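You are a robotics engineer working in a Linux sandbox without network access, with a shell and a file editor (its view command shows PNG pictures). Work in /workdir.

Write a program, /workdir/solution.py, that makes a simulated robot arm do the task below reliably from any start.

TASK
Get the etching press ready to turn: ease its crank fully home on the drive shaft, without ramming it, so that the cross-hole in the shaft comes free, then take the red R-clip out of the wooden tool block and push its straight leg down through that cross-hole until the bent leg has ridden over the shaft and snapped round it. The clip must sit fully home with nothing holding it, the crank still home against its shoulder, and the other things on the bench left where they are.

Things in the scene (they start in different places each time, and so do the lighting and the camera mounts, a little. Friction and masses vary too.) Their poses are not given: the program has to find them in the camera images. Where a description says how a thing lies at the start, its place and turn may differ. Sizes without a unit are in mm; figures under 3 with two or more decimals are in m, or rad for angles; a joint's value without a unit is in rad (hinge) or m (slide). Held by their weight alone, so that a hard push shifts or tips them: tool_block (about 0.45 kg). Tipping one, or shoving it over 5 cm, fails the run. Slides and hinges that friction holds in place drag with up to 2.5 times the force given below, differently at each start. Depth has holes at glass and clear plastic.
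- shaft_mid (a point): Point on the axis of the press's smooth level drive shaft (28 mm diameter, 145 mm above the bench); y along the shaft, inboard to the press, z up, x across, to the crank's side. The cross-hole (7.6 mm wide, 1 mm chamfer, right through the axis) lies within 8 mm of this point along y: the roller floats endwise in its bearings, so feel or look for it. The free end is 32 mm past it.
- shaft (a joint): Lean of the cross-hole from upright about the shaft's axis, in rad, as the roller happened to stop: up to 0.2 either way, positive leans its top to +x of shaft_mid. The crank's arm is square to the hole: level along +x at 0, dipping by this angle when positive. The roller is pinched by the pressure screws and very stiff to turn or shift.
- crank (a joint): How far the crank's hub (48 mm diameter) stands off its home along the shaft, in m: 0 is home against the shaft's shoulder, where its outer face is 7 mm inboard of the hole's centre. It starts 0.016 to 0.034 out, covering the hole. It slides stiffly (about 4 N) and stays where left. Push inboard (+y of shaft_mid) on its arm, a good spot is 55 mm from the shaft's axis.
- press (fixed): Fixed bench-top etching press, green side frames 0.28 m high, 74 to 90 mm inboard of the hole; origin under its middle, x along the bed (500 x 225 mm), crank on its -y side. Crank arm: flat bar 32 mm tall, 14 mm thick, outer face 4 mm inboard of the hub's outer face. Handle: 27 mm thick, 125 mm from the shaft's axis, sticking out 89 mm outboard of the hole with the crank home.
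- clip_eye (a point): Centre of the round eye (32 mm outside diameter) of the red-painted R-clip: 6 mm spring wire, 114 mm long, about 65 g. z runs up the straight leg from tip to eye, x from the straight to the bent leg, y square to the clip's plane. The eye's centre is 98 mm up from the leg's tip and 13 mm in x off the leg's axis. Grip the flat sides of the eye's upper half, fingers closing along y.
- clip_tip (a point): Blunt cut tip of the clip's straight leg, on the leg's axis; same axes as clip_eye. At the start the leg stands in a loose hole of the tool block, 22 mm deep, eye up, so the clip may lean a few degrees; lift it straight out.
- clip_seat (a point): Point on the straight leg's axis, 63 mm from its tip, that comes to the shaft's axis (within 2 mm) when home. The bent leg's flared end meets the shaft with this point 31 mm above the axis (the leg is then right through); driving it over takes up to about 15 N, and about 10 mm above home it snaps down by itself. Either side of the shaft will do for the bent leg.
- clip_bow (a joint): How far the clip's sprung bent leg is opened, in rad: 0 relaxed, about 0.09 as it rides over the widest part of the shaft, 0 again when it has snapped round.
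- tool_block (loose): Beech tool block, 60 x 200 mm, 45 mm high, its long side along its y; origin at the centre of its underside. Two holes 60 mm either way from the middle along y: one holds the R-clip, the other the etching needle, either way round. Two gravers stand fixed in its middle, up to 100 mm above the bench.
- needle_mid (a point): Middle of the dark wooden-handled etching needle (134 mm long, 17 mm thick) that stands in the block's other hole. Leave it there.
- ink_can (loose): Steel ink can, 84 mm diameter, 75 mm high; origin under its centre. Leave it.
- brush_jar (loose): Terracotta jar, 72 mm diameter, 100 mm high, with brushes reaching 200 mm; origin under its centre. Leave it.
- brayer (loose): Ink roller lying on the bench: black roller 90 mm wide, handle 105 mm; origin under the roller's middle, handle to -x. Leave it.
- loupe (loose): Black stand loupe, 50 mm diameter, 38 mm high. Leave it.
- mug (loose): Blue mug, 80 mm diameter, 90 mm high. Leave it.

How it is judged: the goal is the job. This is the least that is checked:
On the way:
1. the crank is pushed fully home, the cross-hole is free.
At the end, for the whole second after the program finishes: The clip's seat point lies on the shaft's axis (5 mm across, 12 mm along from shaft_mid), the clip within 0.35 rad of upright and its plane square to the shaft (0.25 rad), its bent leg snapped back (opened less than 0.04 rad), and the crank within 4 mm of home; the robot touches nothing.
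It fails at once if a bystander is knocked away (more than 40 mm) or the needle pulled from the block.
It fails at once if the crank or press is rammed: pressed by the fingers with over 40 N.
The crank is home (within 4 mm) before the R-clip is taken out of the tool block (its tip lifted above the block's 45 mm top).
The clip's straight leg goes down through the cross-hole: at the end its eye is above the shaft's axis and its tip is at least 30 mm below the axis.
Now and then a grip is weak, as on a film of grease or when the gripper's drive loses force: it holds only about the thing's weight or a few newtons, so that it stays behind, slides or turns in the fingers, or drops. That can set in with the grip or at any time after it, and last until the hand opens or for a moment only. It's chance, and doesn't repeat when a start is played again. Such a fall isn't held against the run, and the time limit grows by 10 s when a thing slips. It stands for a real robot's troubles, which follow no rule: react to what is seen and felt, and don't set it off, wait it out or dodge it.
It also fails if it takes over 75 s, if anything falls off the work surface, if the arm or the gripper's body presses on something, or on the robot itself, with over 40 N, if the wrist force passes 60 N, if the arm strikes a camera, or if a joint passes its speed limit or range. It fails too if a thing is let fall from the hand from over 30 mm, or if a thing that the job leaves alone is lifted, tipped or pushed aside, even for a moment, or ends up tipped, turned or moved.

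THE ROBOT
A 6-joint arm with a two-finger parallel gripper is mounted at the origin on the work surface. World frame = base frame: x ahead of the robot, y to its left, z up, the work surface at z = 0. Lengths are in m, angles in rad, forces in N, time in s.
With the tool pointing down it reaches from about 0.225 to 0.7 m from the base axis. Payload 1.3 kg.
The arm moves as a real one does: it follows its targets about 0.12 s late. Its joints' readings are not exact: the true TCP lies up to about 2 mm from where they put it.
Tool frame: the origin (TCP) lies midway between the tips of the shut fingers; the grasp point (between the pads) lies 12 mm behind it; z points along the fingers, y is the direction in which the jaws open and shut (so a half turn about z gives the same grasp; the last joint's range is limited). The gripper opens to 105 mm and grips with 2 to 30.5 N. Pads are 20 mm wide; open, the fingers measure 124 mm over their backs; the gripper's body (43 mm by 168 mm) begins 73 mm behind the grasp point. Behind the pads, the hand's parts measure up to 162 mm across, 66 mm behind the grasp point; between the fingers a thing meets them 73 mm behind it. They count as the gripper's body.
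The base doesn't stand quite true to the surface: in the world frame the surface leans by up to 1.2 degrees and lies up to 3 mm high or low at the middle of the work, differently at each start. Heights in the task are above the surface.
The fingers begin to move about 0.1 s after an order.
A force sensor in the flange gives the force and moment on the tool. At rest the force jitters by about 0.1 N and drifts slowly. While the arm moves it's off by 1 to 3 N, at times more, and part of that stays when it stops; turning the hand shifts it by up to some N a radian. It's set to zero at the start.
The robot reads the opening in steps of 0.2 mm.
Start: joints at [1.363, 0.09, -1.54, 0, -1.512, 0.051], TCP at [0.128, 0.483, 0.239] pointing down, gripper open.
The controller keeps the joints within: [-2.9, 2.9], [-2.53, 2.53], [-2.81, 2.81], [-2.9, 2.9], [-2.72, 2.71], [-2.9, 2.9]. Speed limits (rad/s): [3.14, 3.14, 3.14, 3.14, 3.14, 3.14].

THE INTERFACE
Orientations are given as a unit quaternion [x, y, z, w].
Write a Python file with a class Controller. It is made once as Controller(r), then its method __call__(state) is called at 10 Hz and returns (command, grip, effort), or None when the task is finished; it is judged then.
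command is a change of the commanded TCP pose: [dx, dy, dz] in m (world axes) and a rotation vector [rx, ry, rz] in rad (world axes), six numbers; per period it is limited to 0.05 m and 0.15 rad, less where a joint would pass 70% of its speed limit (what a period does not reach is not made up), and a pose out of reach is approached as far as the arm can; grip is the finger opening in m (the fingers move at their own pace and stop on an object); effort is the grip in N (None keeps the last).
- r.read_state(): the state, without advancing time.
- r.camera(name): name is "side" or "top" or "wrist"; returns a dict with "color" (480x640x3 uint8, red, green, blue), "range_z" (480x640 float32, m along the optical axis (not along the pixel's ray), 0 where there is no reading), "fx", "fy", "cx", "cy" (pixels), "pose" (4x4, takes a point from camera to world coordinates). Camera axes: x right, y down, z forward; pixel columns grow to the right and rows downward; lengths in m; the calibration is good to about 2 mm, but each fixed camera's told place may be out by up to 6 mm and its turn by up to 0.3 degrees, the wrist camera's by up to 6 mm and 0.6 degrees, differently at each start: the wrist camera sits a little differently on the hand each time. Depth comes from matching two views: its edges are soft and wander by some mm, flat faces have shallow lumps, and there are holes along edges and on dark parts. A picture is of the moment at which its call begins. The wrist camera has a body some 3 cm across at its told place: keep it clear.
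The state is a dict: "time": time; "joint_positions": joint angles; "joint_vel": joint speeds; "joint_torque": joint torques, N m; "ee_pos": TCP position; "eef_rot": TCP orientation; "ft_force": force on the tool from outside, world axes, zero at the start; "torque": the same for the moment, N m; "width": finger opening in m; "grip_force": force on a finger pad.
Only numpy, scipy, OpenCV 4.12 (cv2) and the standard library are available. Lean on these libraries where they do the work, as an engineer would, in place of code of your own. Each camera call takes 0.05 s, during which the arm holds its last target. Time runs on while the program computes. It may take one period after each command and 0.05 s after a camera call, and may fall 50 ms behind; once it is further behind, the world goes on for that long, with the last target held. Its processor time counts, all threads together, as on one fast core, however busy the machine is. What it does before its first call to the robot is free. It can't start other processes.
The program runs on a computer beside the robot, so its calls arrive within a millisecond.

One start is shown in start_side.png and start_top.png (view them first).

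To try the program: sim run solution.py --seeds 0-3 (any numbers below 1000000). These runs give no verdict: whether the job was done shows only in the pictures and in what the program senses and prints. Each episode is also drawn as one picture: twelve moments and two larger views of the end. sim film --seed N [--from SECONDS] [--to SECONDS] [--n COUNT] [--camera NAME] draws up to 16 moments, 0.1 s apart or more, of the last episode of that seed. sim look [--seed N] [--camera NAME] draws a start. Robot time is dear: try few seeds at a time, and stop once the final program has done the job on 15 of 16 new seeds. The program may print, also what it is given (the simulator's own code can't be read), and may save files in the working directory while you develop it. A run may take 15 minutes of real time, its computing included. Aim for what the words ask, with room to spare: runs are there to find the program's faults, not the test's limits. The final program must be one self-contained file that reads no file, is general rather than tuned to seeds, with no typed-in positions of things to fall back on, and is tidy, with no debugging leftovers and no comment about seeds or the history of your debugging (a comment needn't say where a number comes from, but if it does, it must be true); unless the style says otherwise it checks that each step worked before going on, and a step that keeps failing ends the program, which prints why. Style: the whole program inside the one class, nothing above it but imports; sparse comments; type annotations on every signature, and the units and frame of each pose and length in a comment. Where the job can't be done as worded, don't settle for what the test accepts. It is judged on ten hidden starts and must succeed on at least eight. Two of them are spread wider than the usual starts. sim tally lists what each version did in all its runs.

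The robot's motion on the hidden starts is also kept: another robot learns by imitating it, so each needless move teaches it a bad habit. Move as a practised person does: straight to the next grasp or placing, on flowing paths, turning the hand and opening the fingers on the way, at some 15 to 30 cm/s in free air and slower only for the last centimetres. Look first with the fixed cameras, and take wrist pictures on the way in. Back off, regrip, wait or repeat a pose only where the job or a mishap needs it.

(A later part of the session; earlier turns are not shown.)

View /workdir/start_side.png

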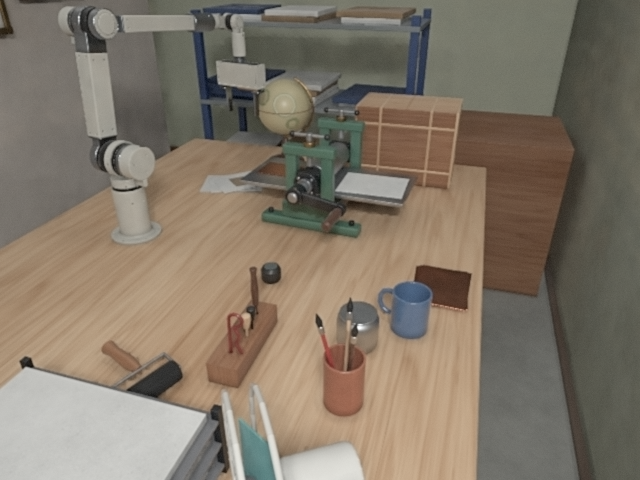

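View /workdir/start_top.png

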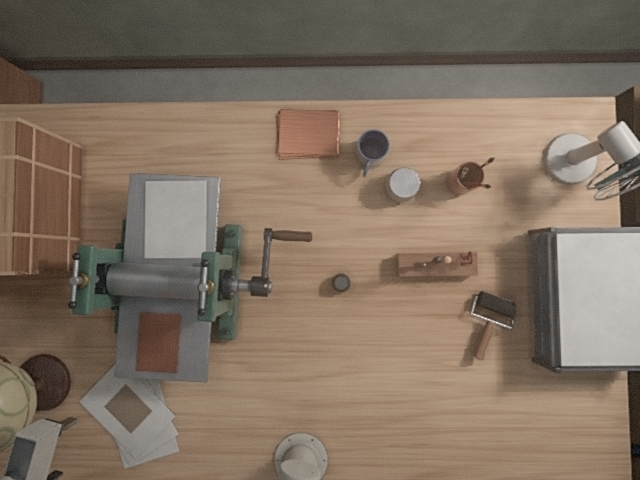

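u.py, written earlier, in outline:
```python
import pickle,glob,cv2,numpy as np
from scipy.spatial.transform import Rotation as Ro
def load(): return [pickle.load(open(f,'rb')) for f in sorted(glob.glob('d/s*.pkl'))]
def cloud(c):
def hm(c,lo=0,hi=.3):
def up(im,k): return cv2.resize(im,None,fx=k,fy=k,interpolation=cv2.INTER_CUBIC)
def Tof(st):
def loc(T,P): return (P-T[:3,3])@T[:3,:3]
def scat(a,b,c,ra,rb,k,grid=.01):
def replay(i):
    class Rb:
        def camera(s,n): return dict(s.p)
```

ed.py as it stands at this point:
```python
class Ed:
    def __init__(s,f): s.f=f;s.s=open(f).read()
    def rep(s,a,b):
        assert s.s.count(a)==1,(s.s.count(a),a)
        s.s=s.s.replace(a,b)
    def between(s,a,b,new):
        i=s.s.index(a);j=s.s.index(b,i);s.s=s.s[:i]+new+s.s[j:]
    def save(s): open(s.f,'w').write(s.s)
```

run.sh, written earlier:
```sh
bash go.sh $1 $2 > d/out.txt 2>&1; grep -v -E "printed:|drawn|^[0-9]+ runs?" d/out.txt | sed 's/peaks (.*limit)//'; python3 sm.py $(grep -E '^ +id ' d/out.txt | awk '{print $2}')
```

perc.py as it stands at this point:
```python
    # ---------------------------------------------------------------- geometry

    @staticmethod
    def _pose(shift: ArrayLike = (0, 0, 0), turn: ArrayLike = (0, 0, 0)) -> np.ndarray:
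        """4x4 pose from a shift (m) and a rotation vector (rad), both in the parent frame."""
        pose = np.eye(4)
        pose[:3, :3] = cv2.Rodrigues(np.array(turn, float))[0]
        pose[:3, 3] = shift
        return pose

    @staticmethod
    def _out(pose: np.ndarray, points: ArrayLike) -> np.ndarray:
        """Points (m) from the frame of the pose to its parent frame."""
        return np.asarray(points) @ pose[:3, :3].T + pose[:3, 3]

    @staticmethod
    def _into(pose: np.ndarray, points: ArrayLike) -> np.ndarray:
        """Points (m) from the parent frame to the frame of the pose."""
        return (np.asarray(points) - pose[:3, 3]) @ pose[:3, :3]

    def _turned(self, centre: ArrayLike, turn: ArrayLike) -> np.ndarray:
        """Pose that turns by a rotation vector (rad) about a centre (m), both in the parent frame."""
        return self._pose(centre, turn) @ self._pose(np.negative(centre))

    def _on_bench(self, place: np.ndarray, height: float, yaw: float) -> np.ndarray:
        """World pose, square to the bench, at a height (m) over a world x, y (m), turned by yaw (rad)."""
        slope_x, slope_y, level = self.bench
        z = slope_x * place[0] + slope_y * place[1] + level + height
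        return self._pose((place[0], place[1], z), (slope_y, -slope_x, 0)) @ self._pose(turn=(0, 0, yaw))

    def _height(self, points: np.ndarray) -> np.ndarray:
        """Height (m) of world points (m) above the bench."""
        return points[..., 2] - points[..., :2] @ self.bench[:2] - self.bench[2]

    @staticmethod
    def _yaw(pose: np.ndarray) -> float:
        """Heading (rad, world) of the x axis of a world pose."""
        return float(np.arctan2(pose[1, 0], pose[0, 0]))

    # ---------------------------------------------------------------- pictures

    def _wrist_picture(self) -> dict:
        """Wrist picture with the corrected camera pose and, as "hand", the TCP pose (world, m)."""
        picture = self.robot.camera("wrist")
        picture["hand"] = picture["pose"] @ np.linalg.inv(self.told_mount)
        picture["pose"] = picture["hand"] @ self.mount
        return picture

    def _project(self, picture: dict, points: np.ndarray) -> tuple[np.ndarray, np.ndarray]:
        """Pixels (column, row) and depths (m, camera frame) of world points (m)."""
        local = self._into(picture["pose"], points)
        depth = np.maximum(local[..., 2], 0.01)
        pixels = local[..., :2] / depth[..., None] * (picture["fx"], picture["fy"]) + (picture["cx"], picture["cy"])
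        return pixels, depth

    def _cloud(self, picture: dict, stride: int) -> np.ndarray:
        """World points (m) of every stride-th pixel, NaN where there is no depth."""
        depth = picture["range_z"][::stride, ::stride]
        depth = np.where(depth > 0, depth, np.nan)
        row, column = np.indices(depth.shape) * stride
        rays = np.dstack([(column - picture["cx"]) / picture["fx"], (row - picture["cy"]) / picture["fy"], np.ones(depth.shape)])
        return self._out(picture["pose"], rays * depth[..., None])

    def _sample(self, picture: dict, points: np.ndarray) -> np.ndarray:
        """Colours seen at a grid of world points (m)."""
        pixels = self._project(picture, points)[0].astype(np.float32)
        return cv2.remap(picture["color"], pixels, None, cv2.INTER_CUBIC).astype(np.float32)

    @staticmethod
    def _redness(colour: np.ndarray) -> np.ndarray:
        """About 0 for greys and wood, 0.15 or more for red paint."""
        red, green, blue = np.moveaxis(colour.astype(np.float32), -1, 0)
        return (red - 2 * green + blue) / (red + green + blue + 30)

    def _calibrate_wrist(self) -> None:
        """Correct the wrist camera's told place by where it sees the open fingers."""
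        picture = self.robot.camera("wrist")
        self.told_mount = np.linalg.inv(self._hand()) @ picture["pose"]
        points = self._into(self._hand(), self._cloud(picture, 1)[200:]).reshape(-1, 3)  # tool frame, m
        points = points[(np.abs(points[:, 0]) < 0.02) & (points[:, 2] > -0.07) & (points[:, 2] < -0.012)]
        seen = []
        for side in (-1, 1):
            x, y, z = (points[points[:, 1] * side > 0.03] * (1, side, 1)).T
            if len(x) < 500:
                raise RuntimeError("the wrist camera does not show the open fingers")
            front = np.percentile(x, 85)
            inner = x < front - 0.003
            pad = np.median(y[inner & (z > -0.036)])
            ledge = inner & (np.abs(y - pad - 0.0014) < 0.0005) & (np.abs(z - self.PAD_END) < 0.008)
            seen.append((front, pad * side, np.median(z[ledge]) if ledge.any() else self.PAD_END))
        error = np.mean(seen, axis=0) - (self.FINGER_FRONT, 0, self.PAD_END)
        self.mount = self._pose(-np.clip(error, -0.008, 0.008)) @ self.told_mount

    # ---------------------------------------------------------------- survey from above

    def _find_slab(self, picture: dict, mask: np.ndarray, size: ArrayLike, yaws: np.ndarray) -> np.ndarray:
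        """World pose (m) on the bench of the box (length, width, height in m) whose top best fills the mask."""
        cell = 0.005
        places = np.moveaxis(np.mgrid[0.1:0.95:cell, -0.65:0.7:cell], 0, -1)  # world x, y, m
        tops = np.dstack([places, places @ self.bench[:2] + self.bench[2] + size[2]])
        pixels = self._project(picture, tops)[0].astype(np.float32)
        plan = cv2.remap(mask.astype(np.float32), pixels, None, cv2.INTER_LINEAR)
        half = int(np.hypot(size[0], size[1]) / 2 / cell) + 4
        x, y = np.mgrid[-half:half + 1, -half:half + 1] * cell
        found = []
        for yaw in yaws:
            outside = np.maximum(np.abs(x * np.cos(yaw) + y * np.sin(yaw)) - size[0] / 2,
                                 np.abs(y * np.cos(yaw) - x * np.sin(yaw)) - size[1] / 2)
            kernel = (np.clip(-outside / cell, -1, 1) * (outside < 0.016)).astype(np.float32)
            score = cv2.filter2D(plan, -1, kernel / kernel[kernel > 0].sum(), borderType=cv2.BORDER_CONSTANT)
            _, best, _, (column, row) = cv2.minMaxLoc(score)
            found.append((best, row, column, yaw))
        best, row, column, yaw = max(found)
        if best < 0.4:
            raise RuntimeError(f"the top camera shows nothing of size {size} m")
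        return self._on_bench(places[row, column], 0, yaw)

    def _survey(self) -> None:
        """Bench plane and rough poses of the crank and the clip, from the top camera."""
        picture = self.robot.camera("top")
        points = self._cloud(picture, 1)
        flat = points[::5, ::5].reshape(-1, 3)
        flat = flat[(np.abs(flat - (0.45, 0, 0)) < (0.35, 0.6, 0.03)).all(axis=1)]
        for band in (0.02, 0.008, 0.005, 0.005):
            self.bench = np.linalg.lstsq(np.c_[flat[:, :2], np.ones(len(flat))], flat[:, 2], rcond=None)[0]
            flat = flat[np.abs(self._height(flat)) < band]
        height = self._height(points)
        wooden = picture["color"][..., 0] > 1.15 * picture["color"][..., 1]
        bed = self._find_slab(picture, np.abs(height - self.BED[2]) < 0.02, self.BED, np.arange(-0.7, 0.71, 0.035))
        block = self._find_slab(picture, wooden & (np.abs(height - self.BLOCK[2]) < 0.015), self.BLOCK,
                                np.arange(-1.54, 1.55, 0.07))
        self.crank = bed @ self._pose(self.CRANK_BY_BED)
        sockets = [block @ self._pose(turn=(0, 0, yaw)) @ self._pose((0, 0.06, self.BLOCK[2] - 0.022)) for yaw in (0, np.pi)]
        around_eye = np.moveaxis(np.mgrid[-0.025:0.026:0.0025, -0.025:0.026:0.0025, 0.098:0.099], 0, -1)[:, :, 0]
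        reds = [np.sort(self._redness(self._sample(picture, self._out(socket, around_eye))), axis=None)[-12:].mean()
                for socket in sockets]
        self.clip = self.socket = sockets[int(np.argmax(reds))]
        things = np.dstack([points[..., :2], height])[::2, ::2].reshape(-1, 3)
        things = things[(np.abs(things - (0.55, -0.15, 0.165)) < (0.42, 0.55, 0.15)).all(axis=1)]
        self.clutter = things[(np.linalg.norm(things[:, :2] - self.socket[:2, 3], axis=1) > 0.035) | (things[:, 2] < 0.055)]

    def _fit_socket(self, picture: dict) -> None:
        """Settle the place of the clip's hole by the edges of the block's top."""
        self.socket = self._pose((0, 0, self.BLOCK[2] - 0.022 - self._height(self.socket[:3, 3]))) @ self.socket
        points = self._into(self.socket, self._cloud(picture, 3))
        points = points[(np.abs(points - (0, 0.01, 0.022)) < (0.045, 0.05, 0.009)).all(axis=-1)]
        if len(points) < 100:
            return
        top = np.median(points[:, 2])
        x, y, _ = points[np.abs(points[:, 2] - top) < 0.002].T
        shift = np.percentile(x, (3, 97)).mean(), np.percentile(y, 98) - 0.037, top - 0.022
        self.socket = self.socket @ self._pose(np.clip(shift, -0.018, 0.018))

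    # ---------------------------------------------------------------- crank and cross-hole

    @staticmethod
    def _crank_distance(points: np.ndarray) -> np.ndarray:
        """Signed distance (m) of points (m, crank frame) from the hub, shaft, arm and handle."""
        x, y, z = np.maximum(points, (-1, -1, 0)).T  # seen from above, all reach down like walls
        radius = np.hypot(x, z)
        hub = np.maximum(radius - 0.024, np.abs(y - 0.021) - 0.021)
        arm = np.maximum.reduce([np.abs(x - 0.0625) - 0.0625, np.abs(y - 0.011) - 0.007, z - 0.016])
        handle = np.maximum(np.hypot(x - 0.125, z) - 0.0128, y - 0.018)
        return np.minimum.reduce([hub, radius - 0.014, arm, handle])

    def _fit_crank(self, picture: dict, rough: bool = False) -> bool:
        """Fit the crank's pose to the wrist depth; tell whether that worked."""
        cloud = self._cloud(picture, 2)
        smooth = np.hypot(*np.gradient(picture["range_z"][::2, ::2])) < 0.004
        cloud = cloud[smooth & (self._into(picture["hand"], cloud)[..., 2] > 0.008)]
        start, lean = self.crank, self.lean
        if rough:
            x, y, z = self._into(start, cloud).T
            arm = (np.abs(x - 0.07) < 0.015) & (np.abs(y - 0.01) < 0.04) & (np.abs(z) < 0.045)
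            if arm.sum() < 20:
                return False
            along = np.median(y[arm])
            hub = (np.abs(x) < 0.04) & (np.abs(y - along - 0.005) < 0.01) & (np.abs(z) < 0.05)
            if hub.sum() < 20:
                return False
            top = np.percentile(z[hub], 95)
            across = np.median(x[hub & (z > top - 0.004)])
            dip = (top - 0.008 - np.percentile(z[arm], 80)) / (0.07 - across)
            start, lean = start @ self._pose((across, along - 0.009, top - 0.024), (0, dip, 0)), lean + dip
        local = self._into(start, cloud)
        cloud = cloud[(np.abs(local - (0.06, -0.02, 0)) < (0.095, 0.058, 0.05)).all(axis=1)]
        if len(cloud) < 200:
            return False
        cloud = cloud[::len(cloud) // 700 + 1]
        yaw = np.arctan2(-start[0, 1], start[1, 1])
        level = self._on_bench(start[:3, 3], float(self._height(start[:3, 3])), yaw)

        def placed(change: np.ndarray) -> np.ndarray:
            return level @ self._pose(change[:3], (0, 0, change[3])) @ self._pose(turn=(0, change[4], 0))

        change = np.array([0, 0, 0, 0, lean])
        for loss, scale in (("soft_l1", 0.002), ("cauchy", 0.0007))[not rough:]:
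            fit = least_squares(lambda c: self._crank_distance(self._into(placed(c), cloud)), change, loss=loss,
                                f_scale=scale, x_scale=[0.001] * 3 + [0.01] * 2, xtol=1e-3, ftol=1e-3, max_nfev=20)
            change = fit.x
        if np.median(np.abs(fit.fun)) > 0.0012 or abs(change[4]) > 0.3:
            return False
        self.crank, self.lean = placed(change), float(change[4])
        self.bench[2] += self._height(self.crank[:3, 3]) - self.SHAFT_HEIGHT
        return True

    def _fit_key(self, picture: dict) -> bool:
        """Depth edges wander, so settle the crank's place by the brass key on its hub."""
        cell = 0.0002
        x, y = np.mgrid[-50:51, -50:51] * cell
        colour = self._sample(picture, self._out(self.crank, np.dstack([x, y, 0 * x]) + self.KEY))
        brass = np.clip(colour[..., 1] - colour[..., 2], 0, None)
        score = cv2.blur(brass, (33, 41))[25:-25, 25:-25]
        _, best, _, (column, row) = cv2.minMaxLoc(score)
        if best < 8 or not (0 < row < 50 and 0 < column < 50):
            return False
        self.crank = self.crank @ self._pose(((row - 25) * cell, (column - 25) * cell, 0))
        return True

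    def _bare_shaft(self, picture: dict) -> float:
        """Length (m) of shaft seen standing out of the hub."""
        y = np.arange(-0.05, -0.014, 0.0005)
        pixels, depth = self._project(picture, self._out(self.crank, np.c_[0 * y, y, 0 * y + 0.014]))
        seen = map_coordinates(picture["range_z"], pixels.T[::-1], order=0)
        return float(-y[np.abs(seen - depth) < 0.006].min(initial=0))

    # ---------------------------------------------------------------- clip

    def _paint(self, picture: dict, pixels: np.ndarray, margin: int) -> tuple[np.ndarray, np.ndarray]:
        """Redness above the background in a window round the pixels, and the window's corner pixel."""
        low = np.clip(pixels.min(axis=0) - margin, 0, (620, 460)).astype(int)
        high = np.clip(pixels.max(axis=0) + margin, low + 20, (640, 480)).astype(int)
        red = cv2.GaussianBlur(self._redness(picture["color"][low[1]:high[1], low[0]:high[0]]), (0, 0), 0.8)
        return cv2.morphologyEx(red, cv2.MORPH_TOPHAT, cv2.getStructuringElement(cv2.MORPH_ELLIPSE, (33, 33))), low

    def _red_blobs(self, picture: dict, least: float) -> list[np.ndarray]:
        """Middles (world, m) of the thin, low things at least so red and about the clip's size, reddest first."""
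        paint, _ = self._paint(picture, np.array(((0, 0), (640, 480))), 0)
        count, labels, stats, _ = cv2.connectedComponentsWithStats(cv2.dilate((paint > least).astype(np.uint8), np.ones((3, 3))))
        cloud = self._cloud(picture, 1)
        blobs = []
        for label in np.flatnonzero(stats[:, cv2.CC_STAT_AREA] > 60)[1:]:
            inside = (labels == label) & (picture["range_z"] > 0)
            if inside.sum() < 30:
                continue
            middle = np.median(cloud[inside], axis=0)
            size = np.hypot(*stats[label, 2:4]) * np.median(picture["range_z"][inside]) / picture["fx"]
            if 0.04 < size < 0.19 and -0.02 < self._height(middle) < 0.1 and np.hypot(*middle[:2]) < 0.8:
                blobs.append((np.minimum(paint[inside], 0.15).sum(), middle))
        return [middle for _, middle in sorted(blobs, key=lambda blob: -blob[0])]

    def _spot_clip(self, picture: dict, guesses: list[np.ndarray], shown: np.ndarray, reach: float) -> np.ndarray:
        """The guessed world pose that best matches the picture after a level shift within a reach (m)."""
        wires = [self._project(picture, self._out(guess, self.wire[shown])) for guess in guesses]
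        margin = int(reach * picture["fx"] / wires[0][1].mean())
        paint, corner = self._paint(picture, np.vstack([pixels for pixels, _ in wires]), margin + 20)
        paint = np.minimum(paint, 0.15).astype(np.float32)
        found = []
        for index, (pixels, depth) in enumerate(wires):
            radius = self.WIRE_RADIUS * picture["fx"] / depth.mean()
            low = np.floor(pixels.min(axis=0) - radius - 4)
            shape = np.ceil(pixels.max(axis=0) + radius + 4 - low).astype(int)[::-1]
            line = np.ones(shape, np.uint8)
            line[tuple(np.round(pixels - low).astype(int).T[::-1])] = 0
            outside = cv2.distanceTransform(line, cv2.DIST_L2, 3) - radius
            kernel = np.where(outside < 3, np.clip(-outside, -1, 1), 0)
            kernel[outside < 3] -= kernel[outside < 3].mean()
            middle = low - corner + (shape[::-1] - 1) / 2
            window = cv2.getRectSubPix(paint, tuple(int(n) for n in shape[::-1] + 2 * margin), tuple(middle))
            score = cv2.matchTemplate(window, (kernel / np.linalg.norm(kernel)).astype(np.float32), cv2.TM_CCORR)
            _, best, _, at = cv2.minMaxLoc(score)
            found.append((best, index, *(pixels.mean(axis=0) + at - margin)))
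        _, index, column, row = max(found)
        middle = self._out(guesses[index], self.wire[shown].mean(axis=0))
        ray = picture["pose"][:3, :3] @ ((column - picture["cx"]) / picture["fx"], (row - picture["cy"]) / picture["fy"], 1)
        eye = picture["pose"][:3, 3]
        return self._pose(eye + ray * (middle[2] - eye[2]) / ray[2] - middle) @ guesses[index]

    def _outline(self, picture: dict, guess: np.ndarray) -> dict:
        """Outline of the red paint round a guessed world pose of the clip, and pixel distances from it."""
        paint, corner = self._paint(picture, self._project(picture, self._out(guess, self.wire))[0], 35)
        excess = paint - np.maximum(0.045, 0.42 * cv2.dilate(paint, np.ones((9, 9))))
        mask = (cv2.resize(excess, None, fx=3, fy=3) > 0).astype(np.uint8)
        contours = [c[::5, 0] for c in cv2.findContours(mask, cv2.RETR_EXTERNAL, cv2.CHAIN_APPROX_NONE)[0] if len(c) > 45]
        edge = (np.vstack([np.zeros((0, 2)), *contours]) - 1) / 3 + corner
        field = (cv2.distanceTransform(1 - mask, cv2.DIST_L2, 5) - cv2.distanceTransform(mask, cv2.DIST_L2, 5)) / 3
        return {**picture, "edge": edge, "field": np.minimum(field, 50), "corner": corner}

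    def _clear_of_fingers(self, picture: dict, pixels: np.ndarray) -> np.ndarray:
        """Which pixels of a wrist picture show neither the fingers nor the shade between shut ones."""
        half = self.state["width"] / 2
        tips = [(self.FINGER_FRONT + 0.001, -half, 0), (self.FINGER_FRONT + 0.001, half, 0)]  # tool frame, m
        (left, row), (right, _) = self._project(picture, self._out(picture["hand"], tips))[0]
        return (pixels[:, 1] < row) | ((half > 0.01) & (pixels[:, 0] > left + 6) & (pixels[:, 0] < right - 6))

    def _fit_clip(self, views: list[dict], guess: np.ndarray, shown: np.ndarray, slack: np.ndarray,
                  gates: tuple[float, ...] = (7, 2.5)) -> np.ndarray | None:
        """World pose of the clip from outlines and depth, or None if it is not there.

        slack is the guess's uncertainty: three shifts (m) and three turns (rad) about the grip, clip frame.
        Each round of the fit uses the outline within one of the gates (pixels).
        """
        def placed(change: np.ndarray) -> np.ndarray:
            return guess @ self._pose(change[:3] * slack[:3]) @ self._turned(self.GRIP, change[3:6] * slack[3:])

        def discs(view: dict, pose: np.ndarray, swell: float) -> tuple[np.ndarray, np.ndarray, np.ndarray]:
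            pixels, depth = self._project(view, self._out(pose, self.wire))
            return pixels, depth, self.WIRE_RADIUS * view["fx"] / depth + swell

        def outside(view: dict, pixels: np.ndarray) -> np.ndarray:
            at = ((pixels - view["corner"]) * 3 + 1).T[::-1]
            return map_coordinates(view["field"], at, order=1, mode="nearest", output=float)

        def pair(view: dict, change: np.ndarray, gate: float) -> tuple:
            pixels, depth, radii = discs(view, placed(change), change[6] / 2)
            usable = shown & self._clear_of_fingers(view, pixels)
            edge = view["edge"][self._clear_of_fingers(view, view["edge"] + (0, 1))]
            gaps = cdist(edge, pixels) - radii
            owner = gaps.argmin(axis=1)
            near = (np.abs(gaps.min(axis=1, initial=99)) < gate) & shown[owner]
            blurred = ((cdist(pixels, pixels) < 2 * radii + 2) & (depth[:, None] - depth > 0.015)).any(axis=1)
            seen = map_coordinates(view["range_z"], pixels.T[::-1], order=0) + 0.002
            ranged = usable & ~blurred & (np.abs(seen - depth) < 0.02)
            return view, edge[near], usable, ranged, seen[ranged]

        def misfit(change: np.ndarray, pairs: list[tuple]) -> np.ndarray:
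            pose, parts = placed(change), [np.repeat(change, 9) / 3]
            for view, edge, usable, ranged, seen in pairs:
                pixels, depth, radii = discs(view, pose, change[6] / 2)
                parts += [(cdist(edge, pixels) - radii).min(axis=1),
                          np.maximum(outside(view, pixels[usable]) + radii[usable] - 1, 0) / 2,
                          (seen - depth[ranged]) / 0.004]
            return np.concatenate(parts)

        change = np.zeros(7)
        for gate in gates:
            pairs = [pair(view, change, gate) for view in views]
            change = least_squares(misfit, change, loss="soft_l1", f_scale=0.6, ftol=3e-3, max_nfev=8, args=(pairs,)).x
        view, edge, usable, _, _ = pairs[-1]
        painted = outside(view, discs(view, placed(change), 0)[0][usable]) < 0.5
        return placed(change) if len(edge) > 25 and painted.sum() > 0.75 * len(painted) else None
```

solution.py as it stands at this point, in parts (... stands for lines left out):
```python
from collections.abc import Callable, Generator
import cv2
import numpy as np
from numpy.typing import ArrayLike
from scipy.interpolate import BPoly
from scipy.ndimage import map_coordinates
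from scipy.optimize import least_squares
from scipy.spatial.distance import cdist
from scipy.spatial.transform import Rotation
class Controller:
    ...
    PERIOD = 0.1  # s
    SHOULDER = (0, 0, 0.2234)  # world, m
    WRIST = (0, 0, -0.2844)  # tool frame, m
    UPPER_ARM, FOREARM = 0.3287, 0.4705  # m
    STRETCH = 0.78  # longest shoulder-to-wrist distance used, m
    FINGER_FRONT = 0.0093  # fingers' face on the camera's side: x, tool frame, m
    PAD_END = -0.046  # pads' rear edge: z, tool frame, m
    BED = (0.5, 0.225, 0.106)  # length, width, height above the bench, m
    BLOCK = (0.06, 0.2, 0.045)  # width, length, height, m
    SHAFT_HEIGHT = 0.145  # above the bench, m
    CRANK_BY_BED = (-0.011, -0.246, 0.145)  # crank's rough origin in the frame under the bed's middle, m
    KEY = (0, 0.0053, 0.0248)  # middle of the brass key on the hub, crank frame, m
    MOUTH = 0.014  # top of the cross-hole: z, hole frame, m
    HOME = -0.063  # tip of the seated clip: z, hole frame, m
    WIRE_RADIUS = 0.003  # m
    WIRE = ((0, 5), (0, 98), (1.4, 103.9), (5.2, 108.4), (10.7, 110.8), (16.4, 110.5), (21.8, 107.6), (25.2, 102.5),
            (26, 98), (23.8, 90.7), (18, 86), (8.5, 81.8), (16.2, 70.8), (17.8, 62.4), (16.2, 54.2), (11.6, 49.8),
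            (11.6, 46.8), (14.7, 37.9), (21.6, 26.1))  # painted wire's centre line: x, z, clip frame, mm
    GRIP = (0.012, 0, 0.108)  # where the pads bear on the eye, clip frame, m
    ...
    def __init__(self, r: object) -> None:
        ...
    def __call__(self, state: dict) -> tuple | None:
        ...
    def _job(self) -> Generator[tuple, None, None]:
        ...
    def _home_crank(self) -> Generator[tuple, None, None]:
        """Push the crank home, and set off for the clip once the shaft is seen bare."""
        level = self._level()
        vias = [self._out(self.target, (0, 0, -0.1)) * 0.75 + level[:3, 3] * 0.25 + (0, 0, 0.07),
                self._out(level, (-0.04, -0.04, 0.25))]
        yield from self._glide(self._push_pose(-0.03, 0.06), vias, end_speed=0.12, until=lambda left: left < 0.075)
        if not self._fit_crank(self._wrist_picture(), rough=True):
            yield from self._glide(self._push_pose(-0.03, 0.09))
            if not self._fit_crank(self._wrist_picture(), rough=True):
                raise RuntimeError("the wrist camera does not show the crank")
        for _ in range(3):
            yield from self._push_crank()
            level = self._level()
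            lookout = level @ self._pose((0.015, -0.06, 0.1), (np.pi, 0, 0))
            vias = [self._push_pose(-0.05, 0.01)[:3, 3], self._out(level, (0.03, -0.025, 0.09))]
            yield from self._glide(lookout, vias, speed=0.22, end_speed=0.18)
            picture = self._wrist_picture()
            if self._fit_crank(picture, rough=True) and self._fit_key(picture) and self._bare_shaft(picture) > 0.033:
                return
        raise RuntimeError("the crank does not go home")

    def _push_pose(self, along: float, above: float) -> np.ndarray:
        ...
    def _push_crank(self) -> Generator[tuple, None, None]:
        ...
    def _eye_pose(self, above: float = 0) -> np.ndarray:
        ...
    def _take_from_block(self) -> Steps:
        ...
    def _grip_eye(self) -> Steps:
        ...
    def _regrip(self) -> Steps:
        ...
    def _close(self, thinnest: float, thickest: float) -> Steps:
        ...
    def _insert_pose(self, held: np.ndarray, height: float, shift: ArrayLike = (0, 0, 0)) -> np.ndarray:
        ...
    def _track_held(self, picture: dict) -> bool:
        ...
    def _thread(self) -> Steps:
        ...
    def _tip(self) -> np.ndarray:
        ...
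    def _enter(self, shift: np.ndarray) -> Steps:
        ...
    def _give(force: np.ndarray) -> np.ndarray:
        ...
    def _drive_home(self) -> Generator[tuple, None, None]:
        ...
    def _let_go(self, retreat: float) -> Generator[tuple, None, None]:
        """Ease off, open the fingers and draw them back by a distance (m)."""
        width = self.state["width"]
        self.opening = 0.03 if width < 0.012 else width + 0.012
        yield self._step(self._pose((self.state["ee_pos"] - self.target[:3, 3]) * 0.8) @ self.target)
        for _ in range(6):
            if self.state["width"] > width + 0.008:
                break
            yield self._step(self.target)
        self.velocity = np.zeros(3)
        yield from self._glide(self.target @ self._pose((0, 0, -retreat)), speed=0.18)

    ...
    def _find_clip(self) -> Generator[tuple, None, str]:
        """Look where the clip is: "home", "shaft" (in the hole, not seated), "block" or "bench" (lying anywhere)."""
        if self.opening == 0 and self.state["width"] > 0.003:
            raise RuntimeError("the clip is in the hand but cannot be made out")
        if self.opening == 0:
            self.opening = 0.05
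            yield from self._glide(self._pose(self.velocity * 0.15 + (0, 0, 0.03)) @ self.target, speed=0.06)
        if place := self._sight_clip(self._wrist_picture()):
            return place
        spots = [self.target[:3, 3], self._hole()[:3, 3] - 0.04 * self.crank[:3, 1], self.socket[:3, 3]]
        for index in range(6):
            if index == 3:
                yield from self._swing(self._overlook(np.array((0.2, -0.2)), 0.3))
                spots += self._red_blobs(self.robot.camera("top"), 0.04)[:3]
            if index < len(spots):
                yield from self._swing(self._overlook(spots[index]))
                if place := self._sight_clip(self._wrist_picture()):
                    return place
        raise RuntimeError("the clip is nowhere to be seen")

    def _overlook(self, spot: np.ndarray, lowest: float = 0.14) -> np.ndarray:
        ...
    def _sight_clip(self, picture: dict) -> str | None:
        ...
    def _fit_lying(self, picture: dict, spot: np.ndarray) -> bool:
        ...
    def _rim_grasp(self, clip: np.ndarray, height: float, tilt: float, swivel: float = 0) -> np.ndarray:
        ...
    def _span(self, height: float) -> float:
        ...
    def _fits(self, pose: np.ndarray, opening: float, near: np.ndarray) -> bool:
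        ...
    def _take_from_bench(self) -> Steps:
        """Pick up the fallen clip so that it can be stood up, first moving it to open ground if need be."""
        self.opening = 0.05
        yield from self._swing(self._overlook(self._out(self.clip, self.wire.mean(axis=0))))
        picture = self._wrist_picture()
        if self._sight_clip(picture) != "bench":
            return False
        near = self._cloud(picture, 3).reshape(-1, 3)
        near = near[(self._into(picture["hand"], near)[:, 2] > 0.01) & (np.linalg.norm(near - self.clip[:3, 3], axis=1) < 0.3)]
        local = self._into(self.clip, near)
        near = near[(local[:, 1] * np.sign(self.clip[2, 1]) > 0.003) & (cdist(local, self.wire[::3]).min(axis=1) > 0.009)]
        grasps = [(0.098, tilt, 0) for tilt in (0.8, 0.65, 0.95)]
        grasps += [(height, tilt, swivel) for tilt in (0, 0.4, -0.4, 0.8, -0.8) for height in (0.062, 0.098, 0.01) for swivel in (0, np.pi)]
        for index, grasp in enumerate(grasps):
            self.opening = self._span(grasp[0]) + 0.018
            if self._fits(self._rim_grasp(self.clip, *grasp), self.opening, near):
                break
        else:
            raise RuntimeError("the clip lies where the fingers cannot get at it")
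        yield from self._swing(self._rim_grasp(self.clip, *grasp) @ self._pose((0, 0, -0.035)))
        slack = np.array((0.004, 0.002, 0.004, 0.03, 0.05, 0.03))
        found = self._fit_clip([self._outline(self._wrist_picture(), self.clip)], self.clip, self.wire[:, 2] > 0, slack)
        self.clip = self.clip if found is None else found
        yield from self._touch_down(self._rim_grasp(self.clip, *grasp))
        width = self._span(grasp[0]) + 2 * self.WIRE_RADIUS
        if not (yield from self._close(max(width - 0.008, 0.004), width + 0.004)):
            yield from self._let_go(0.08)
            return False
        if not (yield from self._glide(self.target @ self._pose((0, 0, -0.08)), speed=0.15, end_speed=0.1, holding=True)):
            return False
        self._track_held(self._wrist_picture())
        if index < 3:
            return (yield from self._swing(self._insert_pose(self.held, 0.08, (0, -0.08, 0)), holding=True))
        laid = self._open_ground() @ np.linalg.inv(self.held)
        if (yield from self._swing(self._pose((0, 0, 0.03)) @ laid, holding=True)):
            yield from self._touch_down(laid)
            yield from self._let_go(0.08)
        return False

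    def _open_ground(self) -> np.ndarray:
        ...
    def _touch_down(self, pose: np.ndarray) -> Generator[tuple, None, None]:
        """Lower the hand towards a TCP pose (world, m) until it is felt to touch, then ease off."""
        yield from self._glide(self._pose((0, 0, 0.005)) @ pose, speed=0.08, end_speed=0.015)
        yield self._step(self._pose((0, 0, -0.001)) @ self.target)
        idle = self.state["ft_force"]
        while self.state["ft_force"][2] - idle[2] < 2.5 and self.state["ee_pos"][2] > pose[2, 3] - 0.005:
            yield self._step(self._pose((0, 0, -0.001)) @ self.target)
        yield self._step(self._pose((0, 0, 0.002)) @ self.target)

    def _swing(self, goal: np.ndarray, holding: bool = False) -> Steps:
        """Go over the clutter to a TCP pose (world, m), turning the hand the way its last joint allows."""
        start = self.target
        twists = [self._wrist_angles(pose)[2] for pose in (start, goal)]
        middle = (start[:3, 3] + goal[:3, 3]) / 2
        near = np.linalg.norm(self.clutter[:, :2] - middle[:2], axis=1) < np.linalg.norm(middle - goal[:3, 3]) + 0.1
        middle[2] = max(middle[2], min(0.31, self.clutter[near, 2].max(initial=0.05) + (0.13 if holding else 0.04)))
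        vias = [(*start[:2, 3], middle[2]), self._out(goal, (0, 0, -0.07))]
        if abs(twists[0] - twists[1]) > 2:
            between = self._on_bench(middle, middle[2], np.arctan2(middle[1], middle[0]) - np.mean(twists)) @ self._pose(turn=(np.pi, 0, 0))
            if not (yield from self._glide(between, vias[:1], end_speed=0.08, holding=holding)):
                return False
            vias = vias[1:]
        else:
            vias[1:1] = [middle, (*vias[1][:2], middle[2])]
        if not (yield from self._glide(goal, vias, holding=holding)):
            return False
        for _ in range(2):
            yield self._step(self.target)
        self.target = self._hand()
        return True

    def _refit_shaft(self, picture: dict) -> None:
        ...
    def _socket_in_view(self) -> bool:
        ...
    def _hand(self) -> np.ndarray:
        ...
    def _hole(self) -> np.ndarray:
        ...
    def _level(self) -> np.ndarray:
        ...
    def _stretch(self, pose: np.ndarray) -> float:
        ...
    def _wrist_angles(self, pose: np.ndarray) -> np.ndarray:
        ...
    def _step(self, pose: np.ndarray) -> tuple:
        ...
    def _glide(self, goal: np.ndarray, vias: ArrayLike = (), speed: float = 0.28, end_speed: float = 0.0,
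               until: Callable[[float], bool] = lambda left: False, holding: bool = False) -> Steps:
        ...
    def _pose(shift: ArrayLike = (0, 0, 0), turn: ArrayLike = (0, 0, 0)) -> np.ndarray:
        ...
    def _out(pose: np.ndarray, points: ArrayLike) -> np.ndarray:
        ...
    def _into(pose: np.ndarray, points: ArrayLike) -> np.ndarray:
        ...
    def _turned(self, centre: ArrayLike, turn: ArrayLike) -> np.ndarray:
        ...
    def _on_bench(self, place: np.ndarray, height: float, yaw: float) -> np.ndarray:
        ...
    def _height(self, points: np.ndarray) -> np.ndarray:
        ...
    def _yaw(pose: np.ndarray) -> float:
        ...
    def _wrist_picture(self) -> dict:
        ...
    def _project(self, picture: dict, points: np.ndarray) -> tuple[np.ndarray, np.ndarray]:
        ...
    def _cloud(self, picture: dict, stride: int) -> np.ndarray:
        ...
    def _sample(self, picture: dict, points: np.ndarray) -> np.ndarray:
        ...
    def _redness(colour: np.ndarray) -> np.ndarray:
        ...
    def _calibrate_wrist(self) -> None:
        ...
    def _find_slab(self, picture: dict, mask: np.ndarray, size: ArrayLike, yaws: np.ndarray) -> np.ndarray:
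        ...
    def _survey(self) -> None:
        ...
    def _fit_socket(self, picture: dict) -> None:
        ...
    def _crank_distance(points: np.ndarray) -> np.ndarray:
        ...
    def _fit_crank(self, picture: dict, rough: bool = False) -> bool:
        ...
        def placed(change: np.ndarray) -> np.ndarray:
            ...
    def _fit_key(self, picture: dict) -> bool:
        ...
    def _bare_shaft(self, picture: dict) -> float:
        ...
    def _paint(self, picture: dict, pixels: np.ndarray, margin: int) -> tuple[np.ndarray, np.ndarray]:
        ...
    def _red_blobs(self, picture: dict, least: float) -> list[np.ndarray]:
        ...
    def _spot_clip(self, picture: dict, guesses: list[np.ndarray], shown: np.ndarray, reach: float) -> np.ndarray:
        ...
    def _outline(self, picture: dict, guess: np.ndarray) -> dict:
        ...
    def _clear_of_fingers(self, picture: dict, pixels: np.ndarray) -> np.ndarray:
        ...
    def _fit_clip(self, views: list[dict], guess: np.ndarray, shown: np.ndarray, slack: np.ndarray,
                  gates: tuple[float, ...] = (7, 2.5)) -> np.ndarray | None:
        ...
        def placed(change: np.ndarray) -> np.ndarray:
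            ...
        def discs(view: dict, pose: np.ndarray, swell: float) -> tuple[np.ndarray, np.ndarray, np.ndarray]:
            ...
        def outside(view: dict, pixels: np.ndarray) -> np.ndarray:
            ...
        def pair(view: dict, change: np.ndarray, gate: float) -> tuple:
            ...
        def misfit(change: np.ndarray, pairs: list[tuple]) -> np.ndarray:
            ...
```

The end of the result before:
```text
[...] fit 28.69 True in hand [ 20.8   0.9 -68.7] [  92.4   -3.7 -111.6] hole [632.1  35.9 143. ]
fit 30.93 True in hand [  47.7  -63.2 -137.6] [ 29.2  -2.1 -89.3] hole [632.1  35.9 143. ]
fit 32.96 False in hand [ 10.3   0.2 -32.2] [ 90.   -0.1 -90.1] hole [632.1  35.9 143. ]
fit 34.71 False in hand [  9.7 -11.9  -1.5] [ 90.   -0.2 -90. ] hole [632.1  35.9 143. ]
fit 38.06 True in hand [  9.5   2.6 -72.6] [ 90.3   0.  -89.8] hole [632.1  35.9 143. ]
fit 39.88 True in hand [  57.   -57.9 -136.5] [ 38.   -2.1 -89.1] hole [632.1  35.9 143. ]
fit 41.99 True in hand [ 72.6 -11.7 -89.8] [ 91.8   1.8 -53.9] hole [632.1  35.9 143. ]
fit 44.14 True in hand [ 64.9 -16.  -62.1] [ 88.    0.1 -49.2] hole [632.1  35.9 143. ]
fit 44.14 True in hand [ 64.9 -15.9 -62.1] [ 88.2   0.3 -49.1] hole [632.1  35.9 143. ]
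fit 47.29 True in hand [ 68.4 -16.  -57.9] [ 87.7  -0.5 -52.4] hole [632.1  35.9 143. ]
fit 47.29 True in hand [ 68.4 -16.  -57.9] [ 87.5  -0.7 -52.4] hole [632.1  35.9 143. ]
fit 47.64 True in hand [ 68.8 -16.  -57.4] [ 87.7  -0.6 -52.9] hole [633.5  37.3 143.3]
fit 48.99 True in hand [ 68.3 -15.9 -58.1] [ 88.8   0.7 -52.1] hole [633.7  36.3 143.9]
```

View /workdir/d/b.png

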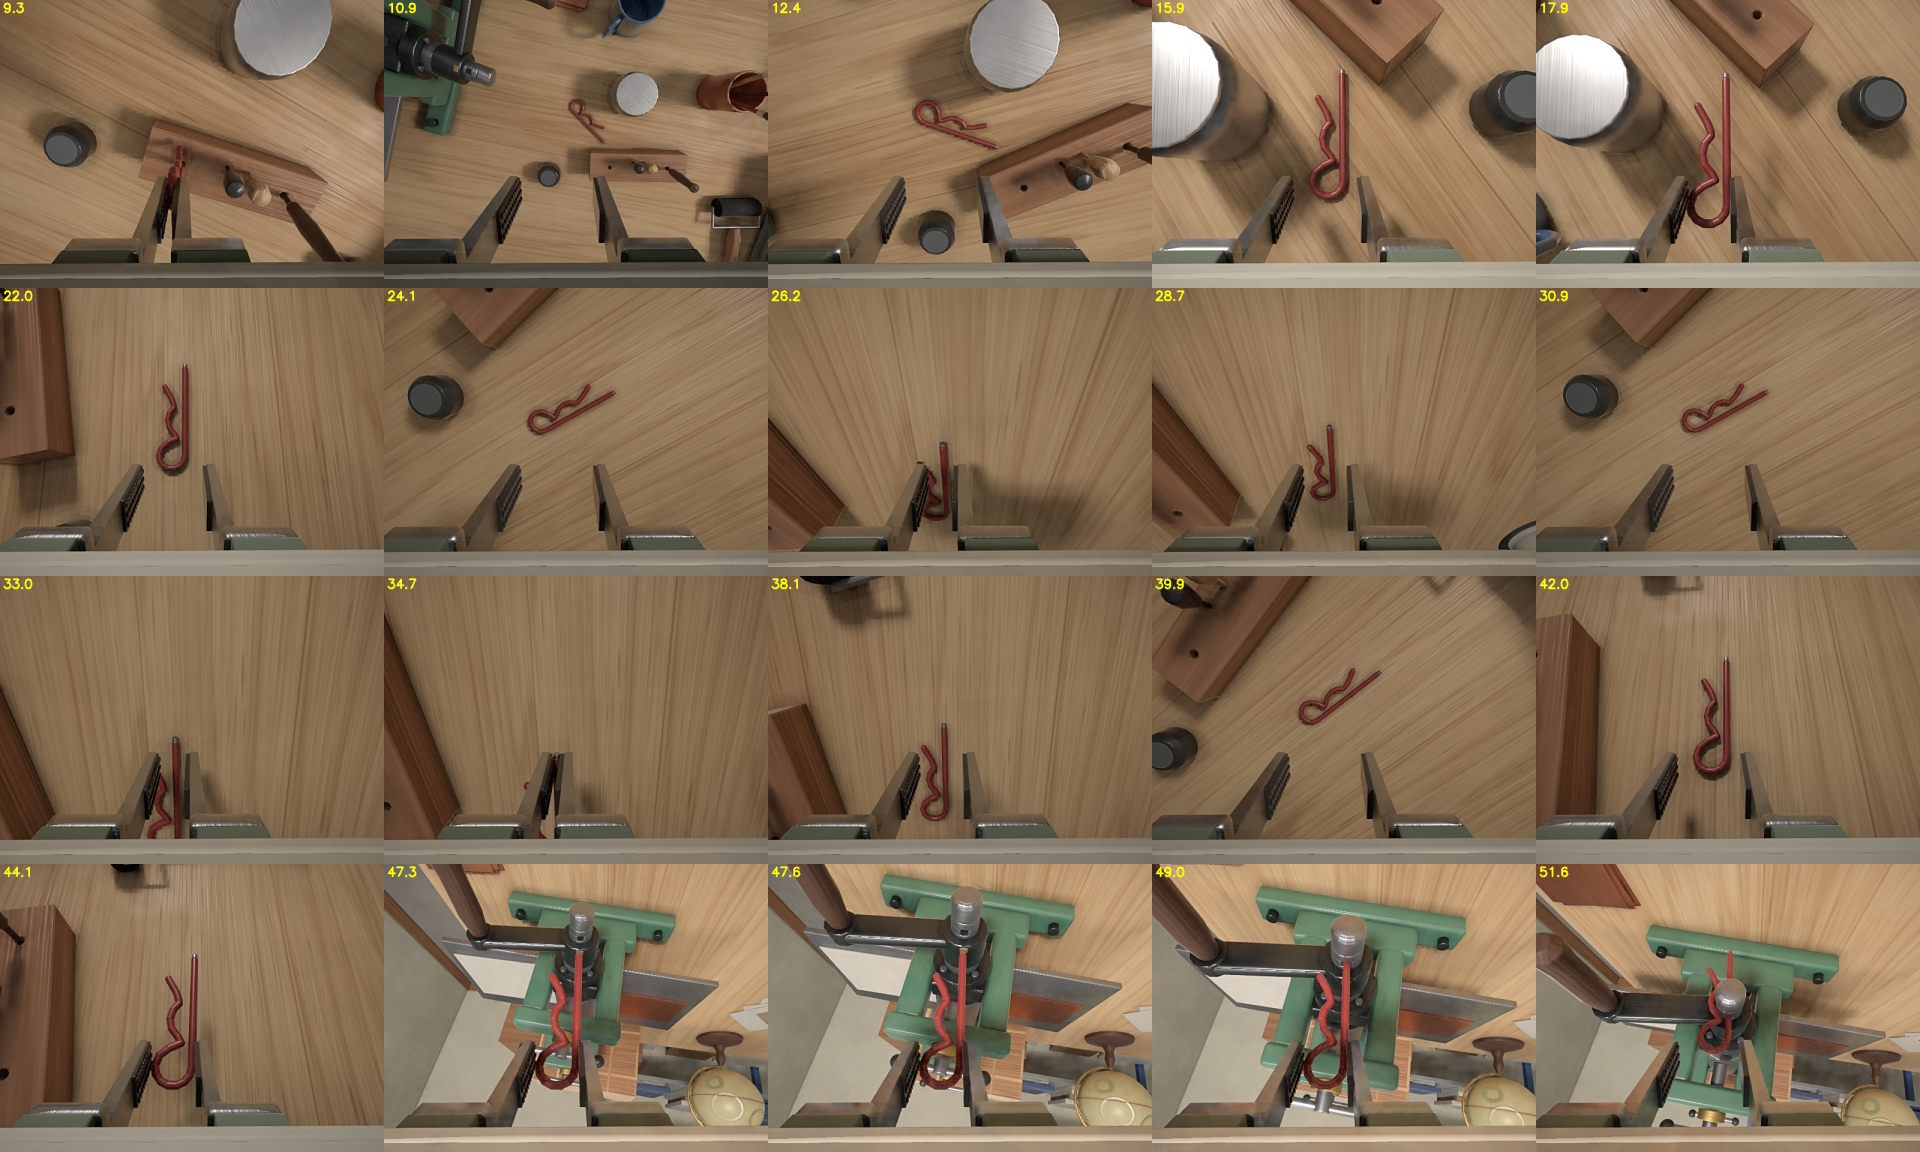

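```bash
cd /workdir; cat > v.py <<'E'
from u import *
from scipy.spatial.distance import cdist
for i,ts in[(55020,[12.4,24.1,30.9]),(53676,[12.6])]:
  c,L,P,pic=replay(i);c._fit_crank(pic(2),True)
  for t in ts:
    k=np.argmin([abs(p[2]['time']-t) for p in P]);picture=pic(k);print(t,c._sight_clip(picture),c.clip[:3,3],c.clip[:3,2])
    near = c._cloud(picture, 3).reshape(-1, 3)
    near = near[(c._into(picture["hand"], near)[:, 2] > 0.01) & (np.linalg.norm(near - c.clip[:3, 3], axis=1) < 0.3)]
    local = c._into(c.clip, near)
    near = near[(local[:, 1] * np.sign(c.clip[2, 1]) > 0.003) & (cdist(local, c.wire[::3]).min(axis=1) > 0.009)]
    gs=[(.098,.8,0),(.098,.65,0),(.098,.4,0),(.062,0,0)]+([(h,tt,s) for h in(.062,.01) for tt in(0,-.4,-.8) for s in(0,np.pi)] if i==53676 else [])
    for g in gs:
        pose=c._rim_grasp(c.clip,*g);op=c._span(g[0])+.018
        x, y, z = c._into(pose, near).T
        fingers = (np.abs(x) < 0.013) & (np.abs(y) < op / 2 + 0.011 - 0.1 * z) & (z < 0.003)
        o=[]
        for pts in(near,c.clutter+np.outer(c.clutter[:, :2] @ c.bench[:2] + c.bench[2], (0, 0, 1))):
            x, y, z = c._into(pose,pts).T
            body = (np.abs(x) < 0.032) & (np.abs(y) < 0.094) & (z < -0.07)
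            wrist = (x > -0.055) & (x < 0.1) & (np.abs(y) < 0.055) & (z < -0.118);o+=[body.sum(),wrist.sum()]
        print('  ',np.round(g,2),c._wrist_angles(pose),round(c._stretch(pose),3),fingers.sum(),np.array(o))
print([ (c._wrist_angles(Tof(l['st']))-l['st']['joint_positions'][3:]*[1,-1,1]).round(2) for l in pickle.load(open('d/r55020.pkl','rb'))[0][::60]])
E
python3 v.py
```

```text
12.4 bench [ 0.5401 -0.2011 -0.0001] [0.5566 0.8306 0.0137]
   [0.1 0.8 0. ] [-0.6081  1.6818  2.3033] 0.715 0 [  0   0 290 118]
   [0.1  0.65 0.  ] [-0.512   1.5614  2.2805] 0.695 0 [ 0  0 55 31]
   [0.1 0.4 0. ] [-0.3395  1.3674  2.1967] 0.663 0 [0 1 0 0]
   [0.06 0.   0.  ] [0.015  1.096  1.8885] 0.604 0 [557  13  26   0]
24.1 bench [ 0.3487 -0.2761  0.0018] [0.0164 0.9997 0.0199]
   [0.1 0.8 0. ] [-0.948   1.0473  2.2602] 0.36 2 [5 1 0 0]
   [0.1  0.65 0.  ] [-0.8012  0.9589  2.0624] 0.359 0 [4 1 0 0]
   [0.1 0.4 0. ] [-0.4836  0.874   1.6719] 0.369 6 [13  5  0  0]
   [0.06 0.   0.  ] [0.0417 0.9537 1.0021] 0.417 3 [14 11  0  0]
30.9 bench [ 0.3487 -0.2761  0.0018] [0.0177 0.9996 0.0225]
   [0.1 0.8 0. ] [-0.9401  1.0519  2.2478] 0.363 0 [6 1 0 0]
   [0.1  0.65 0.  ] [-0.7934  0.9655  2.0515] 0.362 1 [6 2 0 0]
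   [0.1 0.4 0. ] [-0.4789  0.8834  1.6662] 0.371 7 [13  7  0  0]
   [0.06 0.   0.  ] [0.0382 0.9634 1.0075] 0.42 6 [9 8 0 0]
12.6 bench [ 0.5078 -0.3993  0.0032] [ 0.975   0.2221 -0.0082]
   [0.1 0.8 0. ] [-0.556   2.1665  2.353 ] 0.869 216 [661 847 108  56]
   [0.1  0.65 0.  ] [-0.4542  2.0765  2.3767] 0.843 203 [591 442  82  12]
   [0.1 0.4 0. ] [-0.283   1.831   2.4163] 0.795 201 [472 267  35   7]
   [0.06 0.   0.  ] [-0.0217  1.2238  2.3282] 0.693 1 [ 8 14  0  0]
   [0.06 0.   0.  ] [-0.0217  1.2238  2.3282] 0.693 1 [ 8 14  0  0]
   [0.06 0.   3.14] [-0.0217  1.2238 -0.8134] 0.693 1 [ 8 27  0  2]
   [ 0.06 -0.4   0.  ] [0.393  0.8872 1.9799] 0.627 2 [183  55   7   0]
   [ 0.06 -0.4   3.14] [ 0.393   0.8872 -1.1617] 0.627 2 [183  39   7   0]
   [ 0.06 -0.8   0.  ] [1.0469 0.7972 1.3393] 0.576 31 [442 562  72  89]
   [ 0.06 -0.8   3.14] [ 1.0469  0.7972 -1.8023] 0.576 31 [442  68  72   9]
   [0.01 0.   0.  ] [-0.0217  1.1558  2.2803] 0.652 5 [267  16  21   0]
   [0.01 0.   3.14] [-0.0217  1.1558 -0.8613] 0.652 5 [267  16  21   0]
   [ 0.01 -0.4   0.  ] [0.4207 0.867  1.8906] 0.591 32 [234   8  40   0]
   [ 0.01 -0.4   3.14] [ 0.4207  0.867  -1.251 ] 0.591 32 [234  14  40   0]
   [ 0.01 -0.8   0.  ] [1.0591 0.8317 1.254 ] 0.545 179 [306   4  69   0]
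   [ 0.01 -0.8   3.14] [ 1.0591  0.8317 -1.8876] 0.545 179 [306   4  69   0]
[array([-0.  ,  0.  , -0.05]), array([-0.  , -0.01, -0.04]), array([-0.  ,  0.  , -0.04]), array([-0.  ,  0.01, -0.05]), array([-0.01, -0.01, -0.05]), array([-0.  , -0.  , -0.06]), array([-0.  ,  0.  , -0.05]), array([ 0.01,  0.01, -0.07]), array([ 0.  , -0.02, -0.06])]
```

```bash
cd /workdir; python3 - <<'E'
from ed import Ed
t=Ed('top.py');p=Ed('perc.py')
p.rep('''    def _sample(''','''    def _surfaces(self, picture: dict) -> np.ndarray:
        """World points (m) of a wrist picture, without the hand itself and the stray points along edges."""
        cloud = self._cloud(picture, 2)
        depth = picture["range_z"][::2, ::2]
        smooth = cv2.morphologyEx(depth, cv2.MORPH_GRADIENT, cv2.getStructuringElement(cv2.MORPH_CROSS, (3, 3))) < 0.008
        return cloud[smooth & (self._into(picture["hand"], cloud)[..., 2] > 0.008)]

    def _sample(''')
p.between("        cloud = self._cloud(picture, 2)\n        smooth = np.hypot","        start, lean =","        cloud = self._surfaces(picture)\n")
p.rep("self._out(self.crank, np.c_[0 * y, y, 0 * y + 0.014])","self._out(self._level(), np.c_[0 * y + 0.0055, y, 0 * y + 0.0129])")
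t.rep("lookout = level @ self._pose((0.015, -0.06, 0.1)","lookout = level @ self._pose((-0.003, -0.055, 0.105)")
t.rep("self._out(level, (0.03, -0.025, 0.09))","self._out(level, (-0.003, -0.02, 0.11))")
t.between("        self.opening = 0.05\n        yield from self._swing(self._overlook(self._out(self.clip","        local = self._into(self.clip, near)",'''        middle = self._out(self.clip, self.wire.mean(axis=0))
        if np.linalg.norm(middle - self.state["ee_pos"]) > 0.17:
            yield from self._swing(self._overlook(middle))
        picture = self._wrist_picture()
        if self._sight_clip(picture) != "bench":
            return False
        near = self._surfaces(picture)[::2]
        near = near[np.linalg.norm(near - middle, axis=1) < 0.3]
''')
t.rep("for tilt in (0.8, 0.65, 0.95)]","for tilt in (0.8, 0.65, 0.95, 0.5)]")
t.rep("for index, grasp in enumerate(grasps):","for grasp in grasps:")
t.rep("        if index < 3:\n","        if grasp in grasps[:4] and self._fits(self._insert_pose(self.held, self.HOME), 0.05, np.zeros((0, 3))):\n")
t.rep("wrist = (x > -0.055) & (x < 0.1) & (np.abs(y) < 0.055) & (z < -0.118)","wrist = (x > -0.05) & (x < 0.096) & (np.abs(y) < np.where(x > 0.05, 0.035, 0.05)) & (z < -0.118)")
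t.between("        yield from self._glide(self._pose((0, 0, 0.005)) @ pose","    def _swing",'''        yield from self._glide(self._pose((0, 0, 0.009)) @ pose, speed=0.08, end_speed=0.015)
        down = self._pose((0, 0, -0.0013))
        yield self._step(down @ self.target)
        idle = self.state["ft_force"]
        while self.state["ft_force"][2] - idle[2] < 2.5 and self.state["ee_pos"][2] > pose[2, 3] - 0.008:
            yield self._step(down @ self.target)
        yield self._step(self._pose((0, 0, 0.0025)) @ self.target)

''')
t.rep("self._pose((0, 0, 0.03)) @ laid","self._pose((0, 0, 0.035)) @ laid")
t.rep('''        yield self._step(self._pose((self.state["ee_pos"] - self.target[:3, 3]) * 0.8) @ self.target)
''','''        yield self._step(self._pose((self.state["ee_pos"] - self.target[:3, 3]) * 0.8 + (0, 0, 0.001)) @ self.target)
''')
t.save();p.save()
E
bash run.sh 8-12 drop.py
```

```text
seed 8: ran (40.85 s, 1.45 s of it while the program computed)
  : {'wrist_N': 32.4, 'joint_speed': 0.58}
    staged drop at 9.7667
    11.0 s: the clip is not seated but at the bench; taking it again
    23.5 s: the clip is not seated but at the bench; taking it again
    28.5 s: the clip is not seated but at the bench; taking it again
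    seat -0.001744783643068716 0.14961674119070456 643
    Crank home and clip seated after 39.5 s
    id 53676
seed 9: ran (19.87 s, 0.22 s of it while the program computed)
  : {'wrist_N': 19.27, 'joint_speed': 0.29}
    staged drop at 8.8667
    10.2 s: the clip is not seated but at the block; taking it again
    seat -0.0011285272769817473 -0.023851526819534407 379
    Crank home and clip seated after 18.5 s
    id 52348
seed 10: ran (27.07 s, 0.52 s of it while the program computed)
  : {'wrist_N': 17.51, 'joint_speed': 0.45}
    staged drop at 9.6583
    11.0 s: the clip is not seated but at the bench; taking it again
    seat -0.002786558061486581 0.3243404895262821 529
    Crank home and clip seated after 25.7 s
    id 55020
seed 11: ran (35.42 s, 0.82 s of it while the program computed)
  : {'wrist_N': 22.44, 'joint_speed': 0.62}
    staged drop at 10.1667
    11.4 s: the clip is not seated but at the bench; taking it again
    21.6 s: the clip is not seated but at the bench; taking it again
    seat -0.0026227504115636444 0.14619603652741409 578
    Crank home and clip seated after 34.1 s
    id 49307
seed 12: ran (37.84 s, 0.89 s of it while the program computed)
  : {'wrist_N': 18.42, 'joint_speed': 0.7}
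    staged drop at 10.75
    11.8 s: the clip is not seated but at the bench; taking it again
    24.3 s: the clip is not seated but at the bench; taking it again
    seat -0.0015951467564916041 0.1031776623149913 677
    Crank home and clip seated after 36.5 s
    id 49905
53676 lean -0.04 gap 66 r 0.58  crank [ 5.1 13.8  5.2] enter [0.8 0.8 0.7] _home [ 4.8  1.4 15.7] grip 0.0 fails 1 / 21
52348 lean -0.15 gap 82 r 0.53  crank [ 2.4 13.8  9.7] enter [1.1 0.8 0.9] _home [ 3.7  1.4 14.7] grip 0.0 fails 0 / 9
55020 lean -0.15 gap 77 r 0.63  crank [ 2.3 14.   6.7] enter [0.9 0.4 1.1] _home [ 4.8  1.2 15.2] grip 0.0 fails 0 / 12
49307 lean -0.19 gap 71 r 0.51  crank [ 4.2 14.5 11. ] enter [1.4 0.8 0.6] _home [ 4.5  1.  14.3] grip 0.0 fails 1 / 19
49905 lean 0.04 gap 69 r 0.60  crank [ 6.2 12.4  6.5] enter [0.5 0.4 0.4] _home [ 4.3  1.2 12. ] grip 0.0 fails 2 / 16
```

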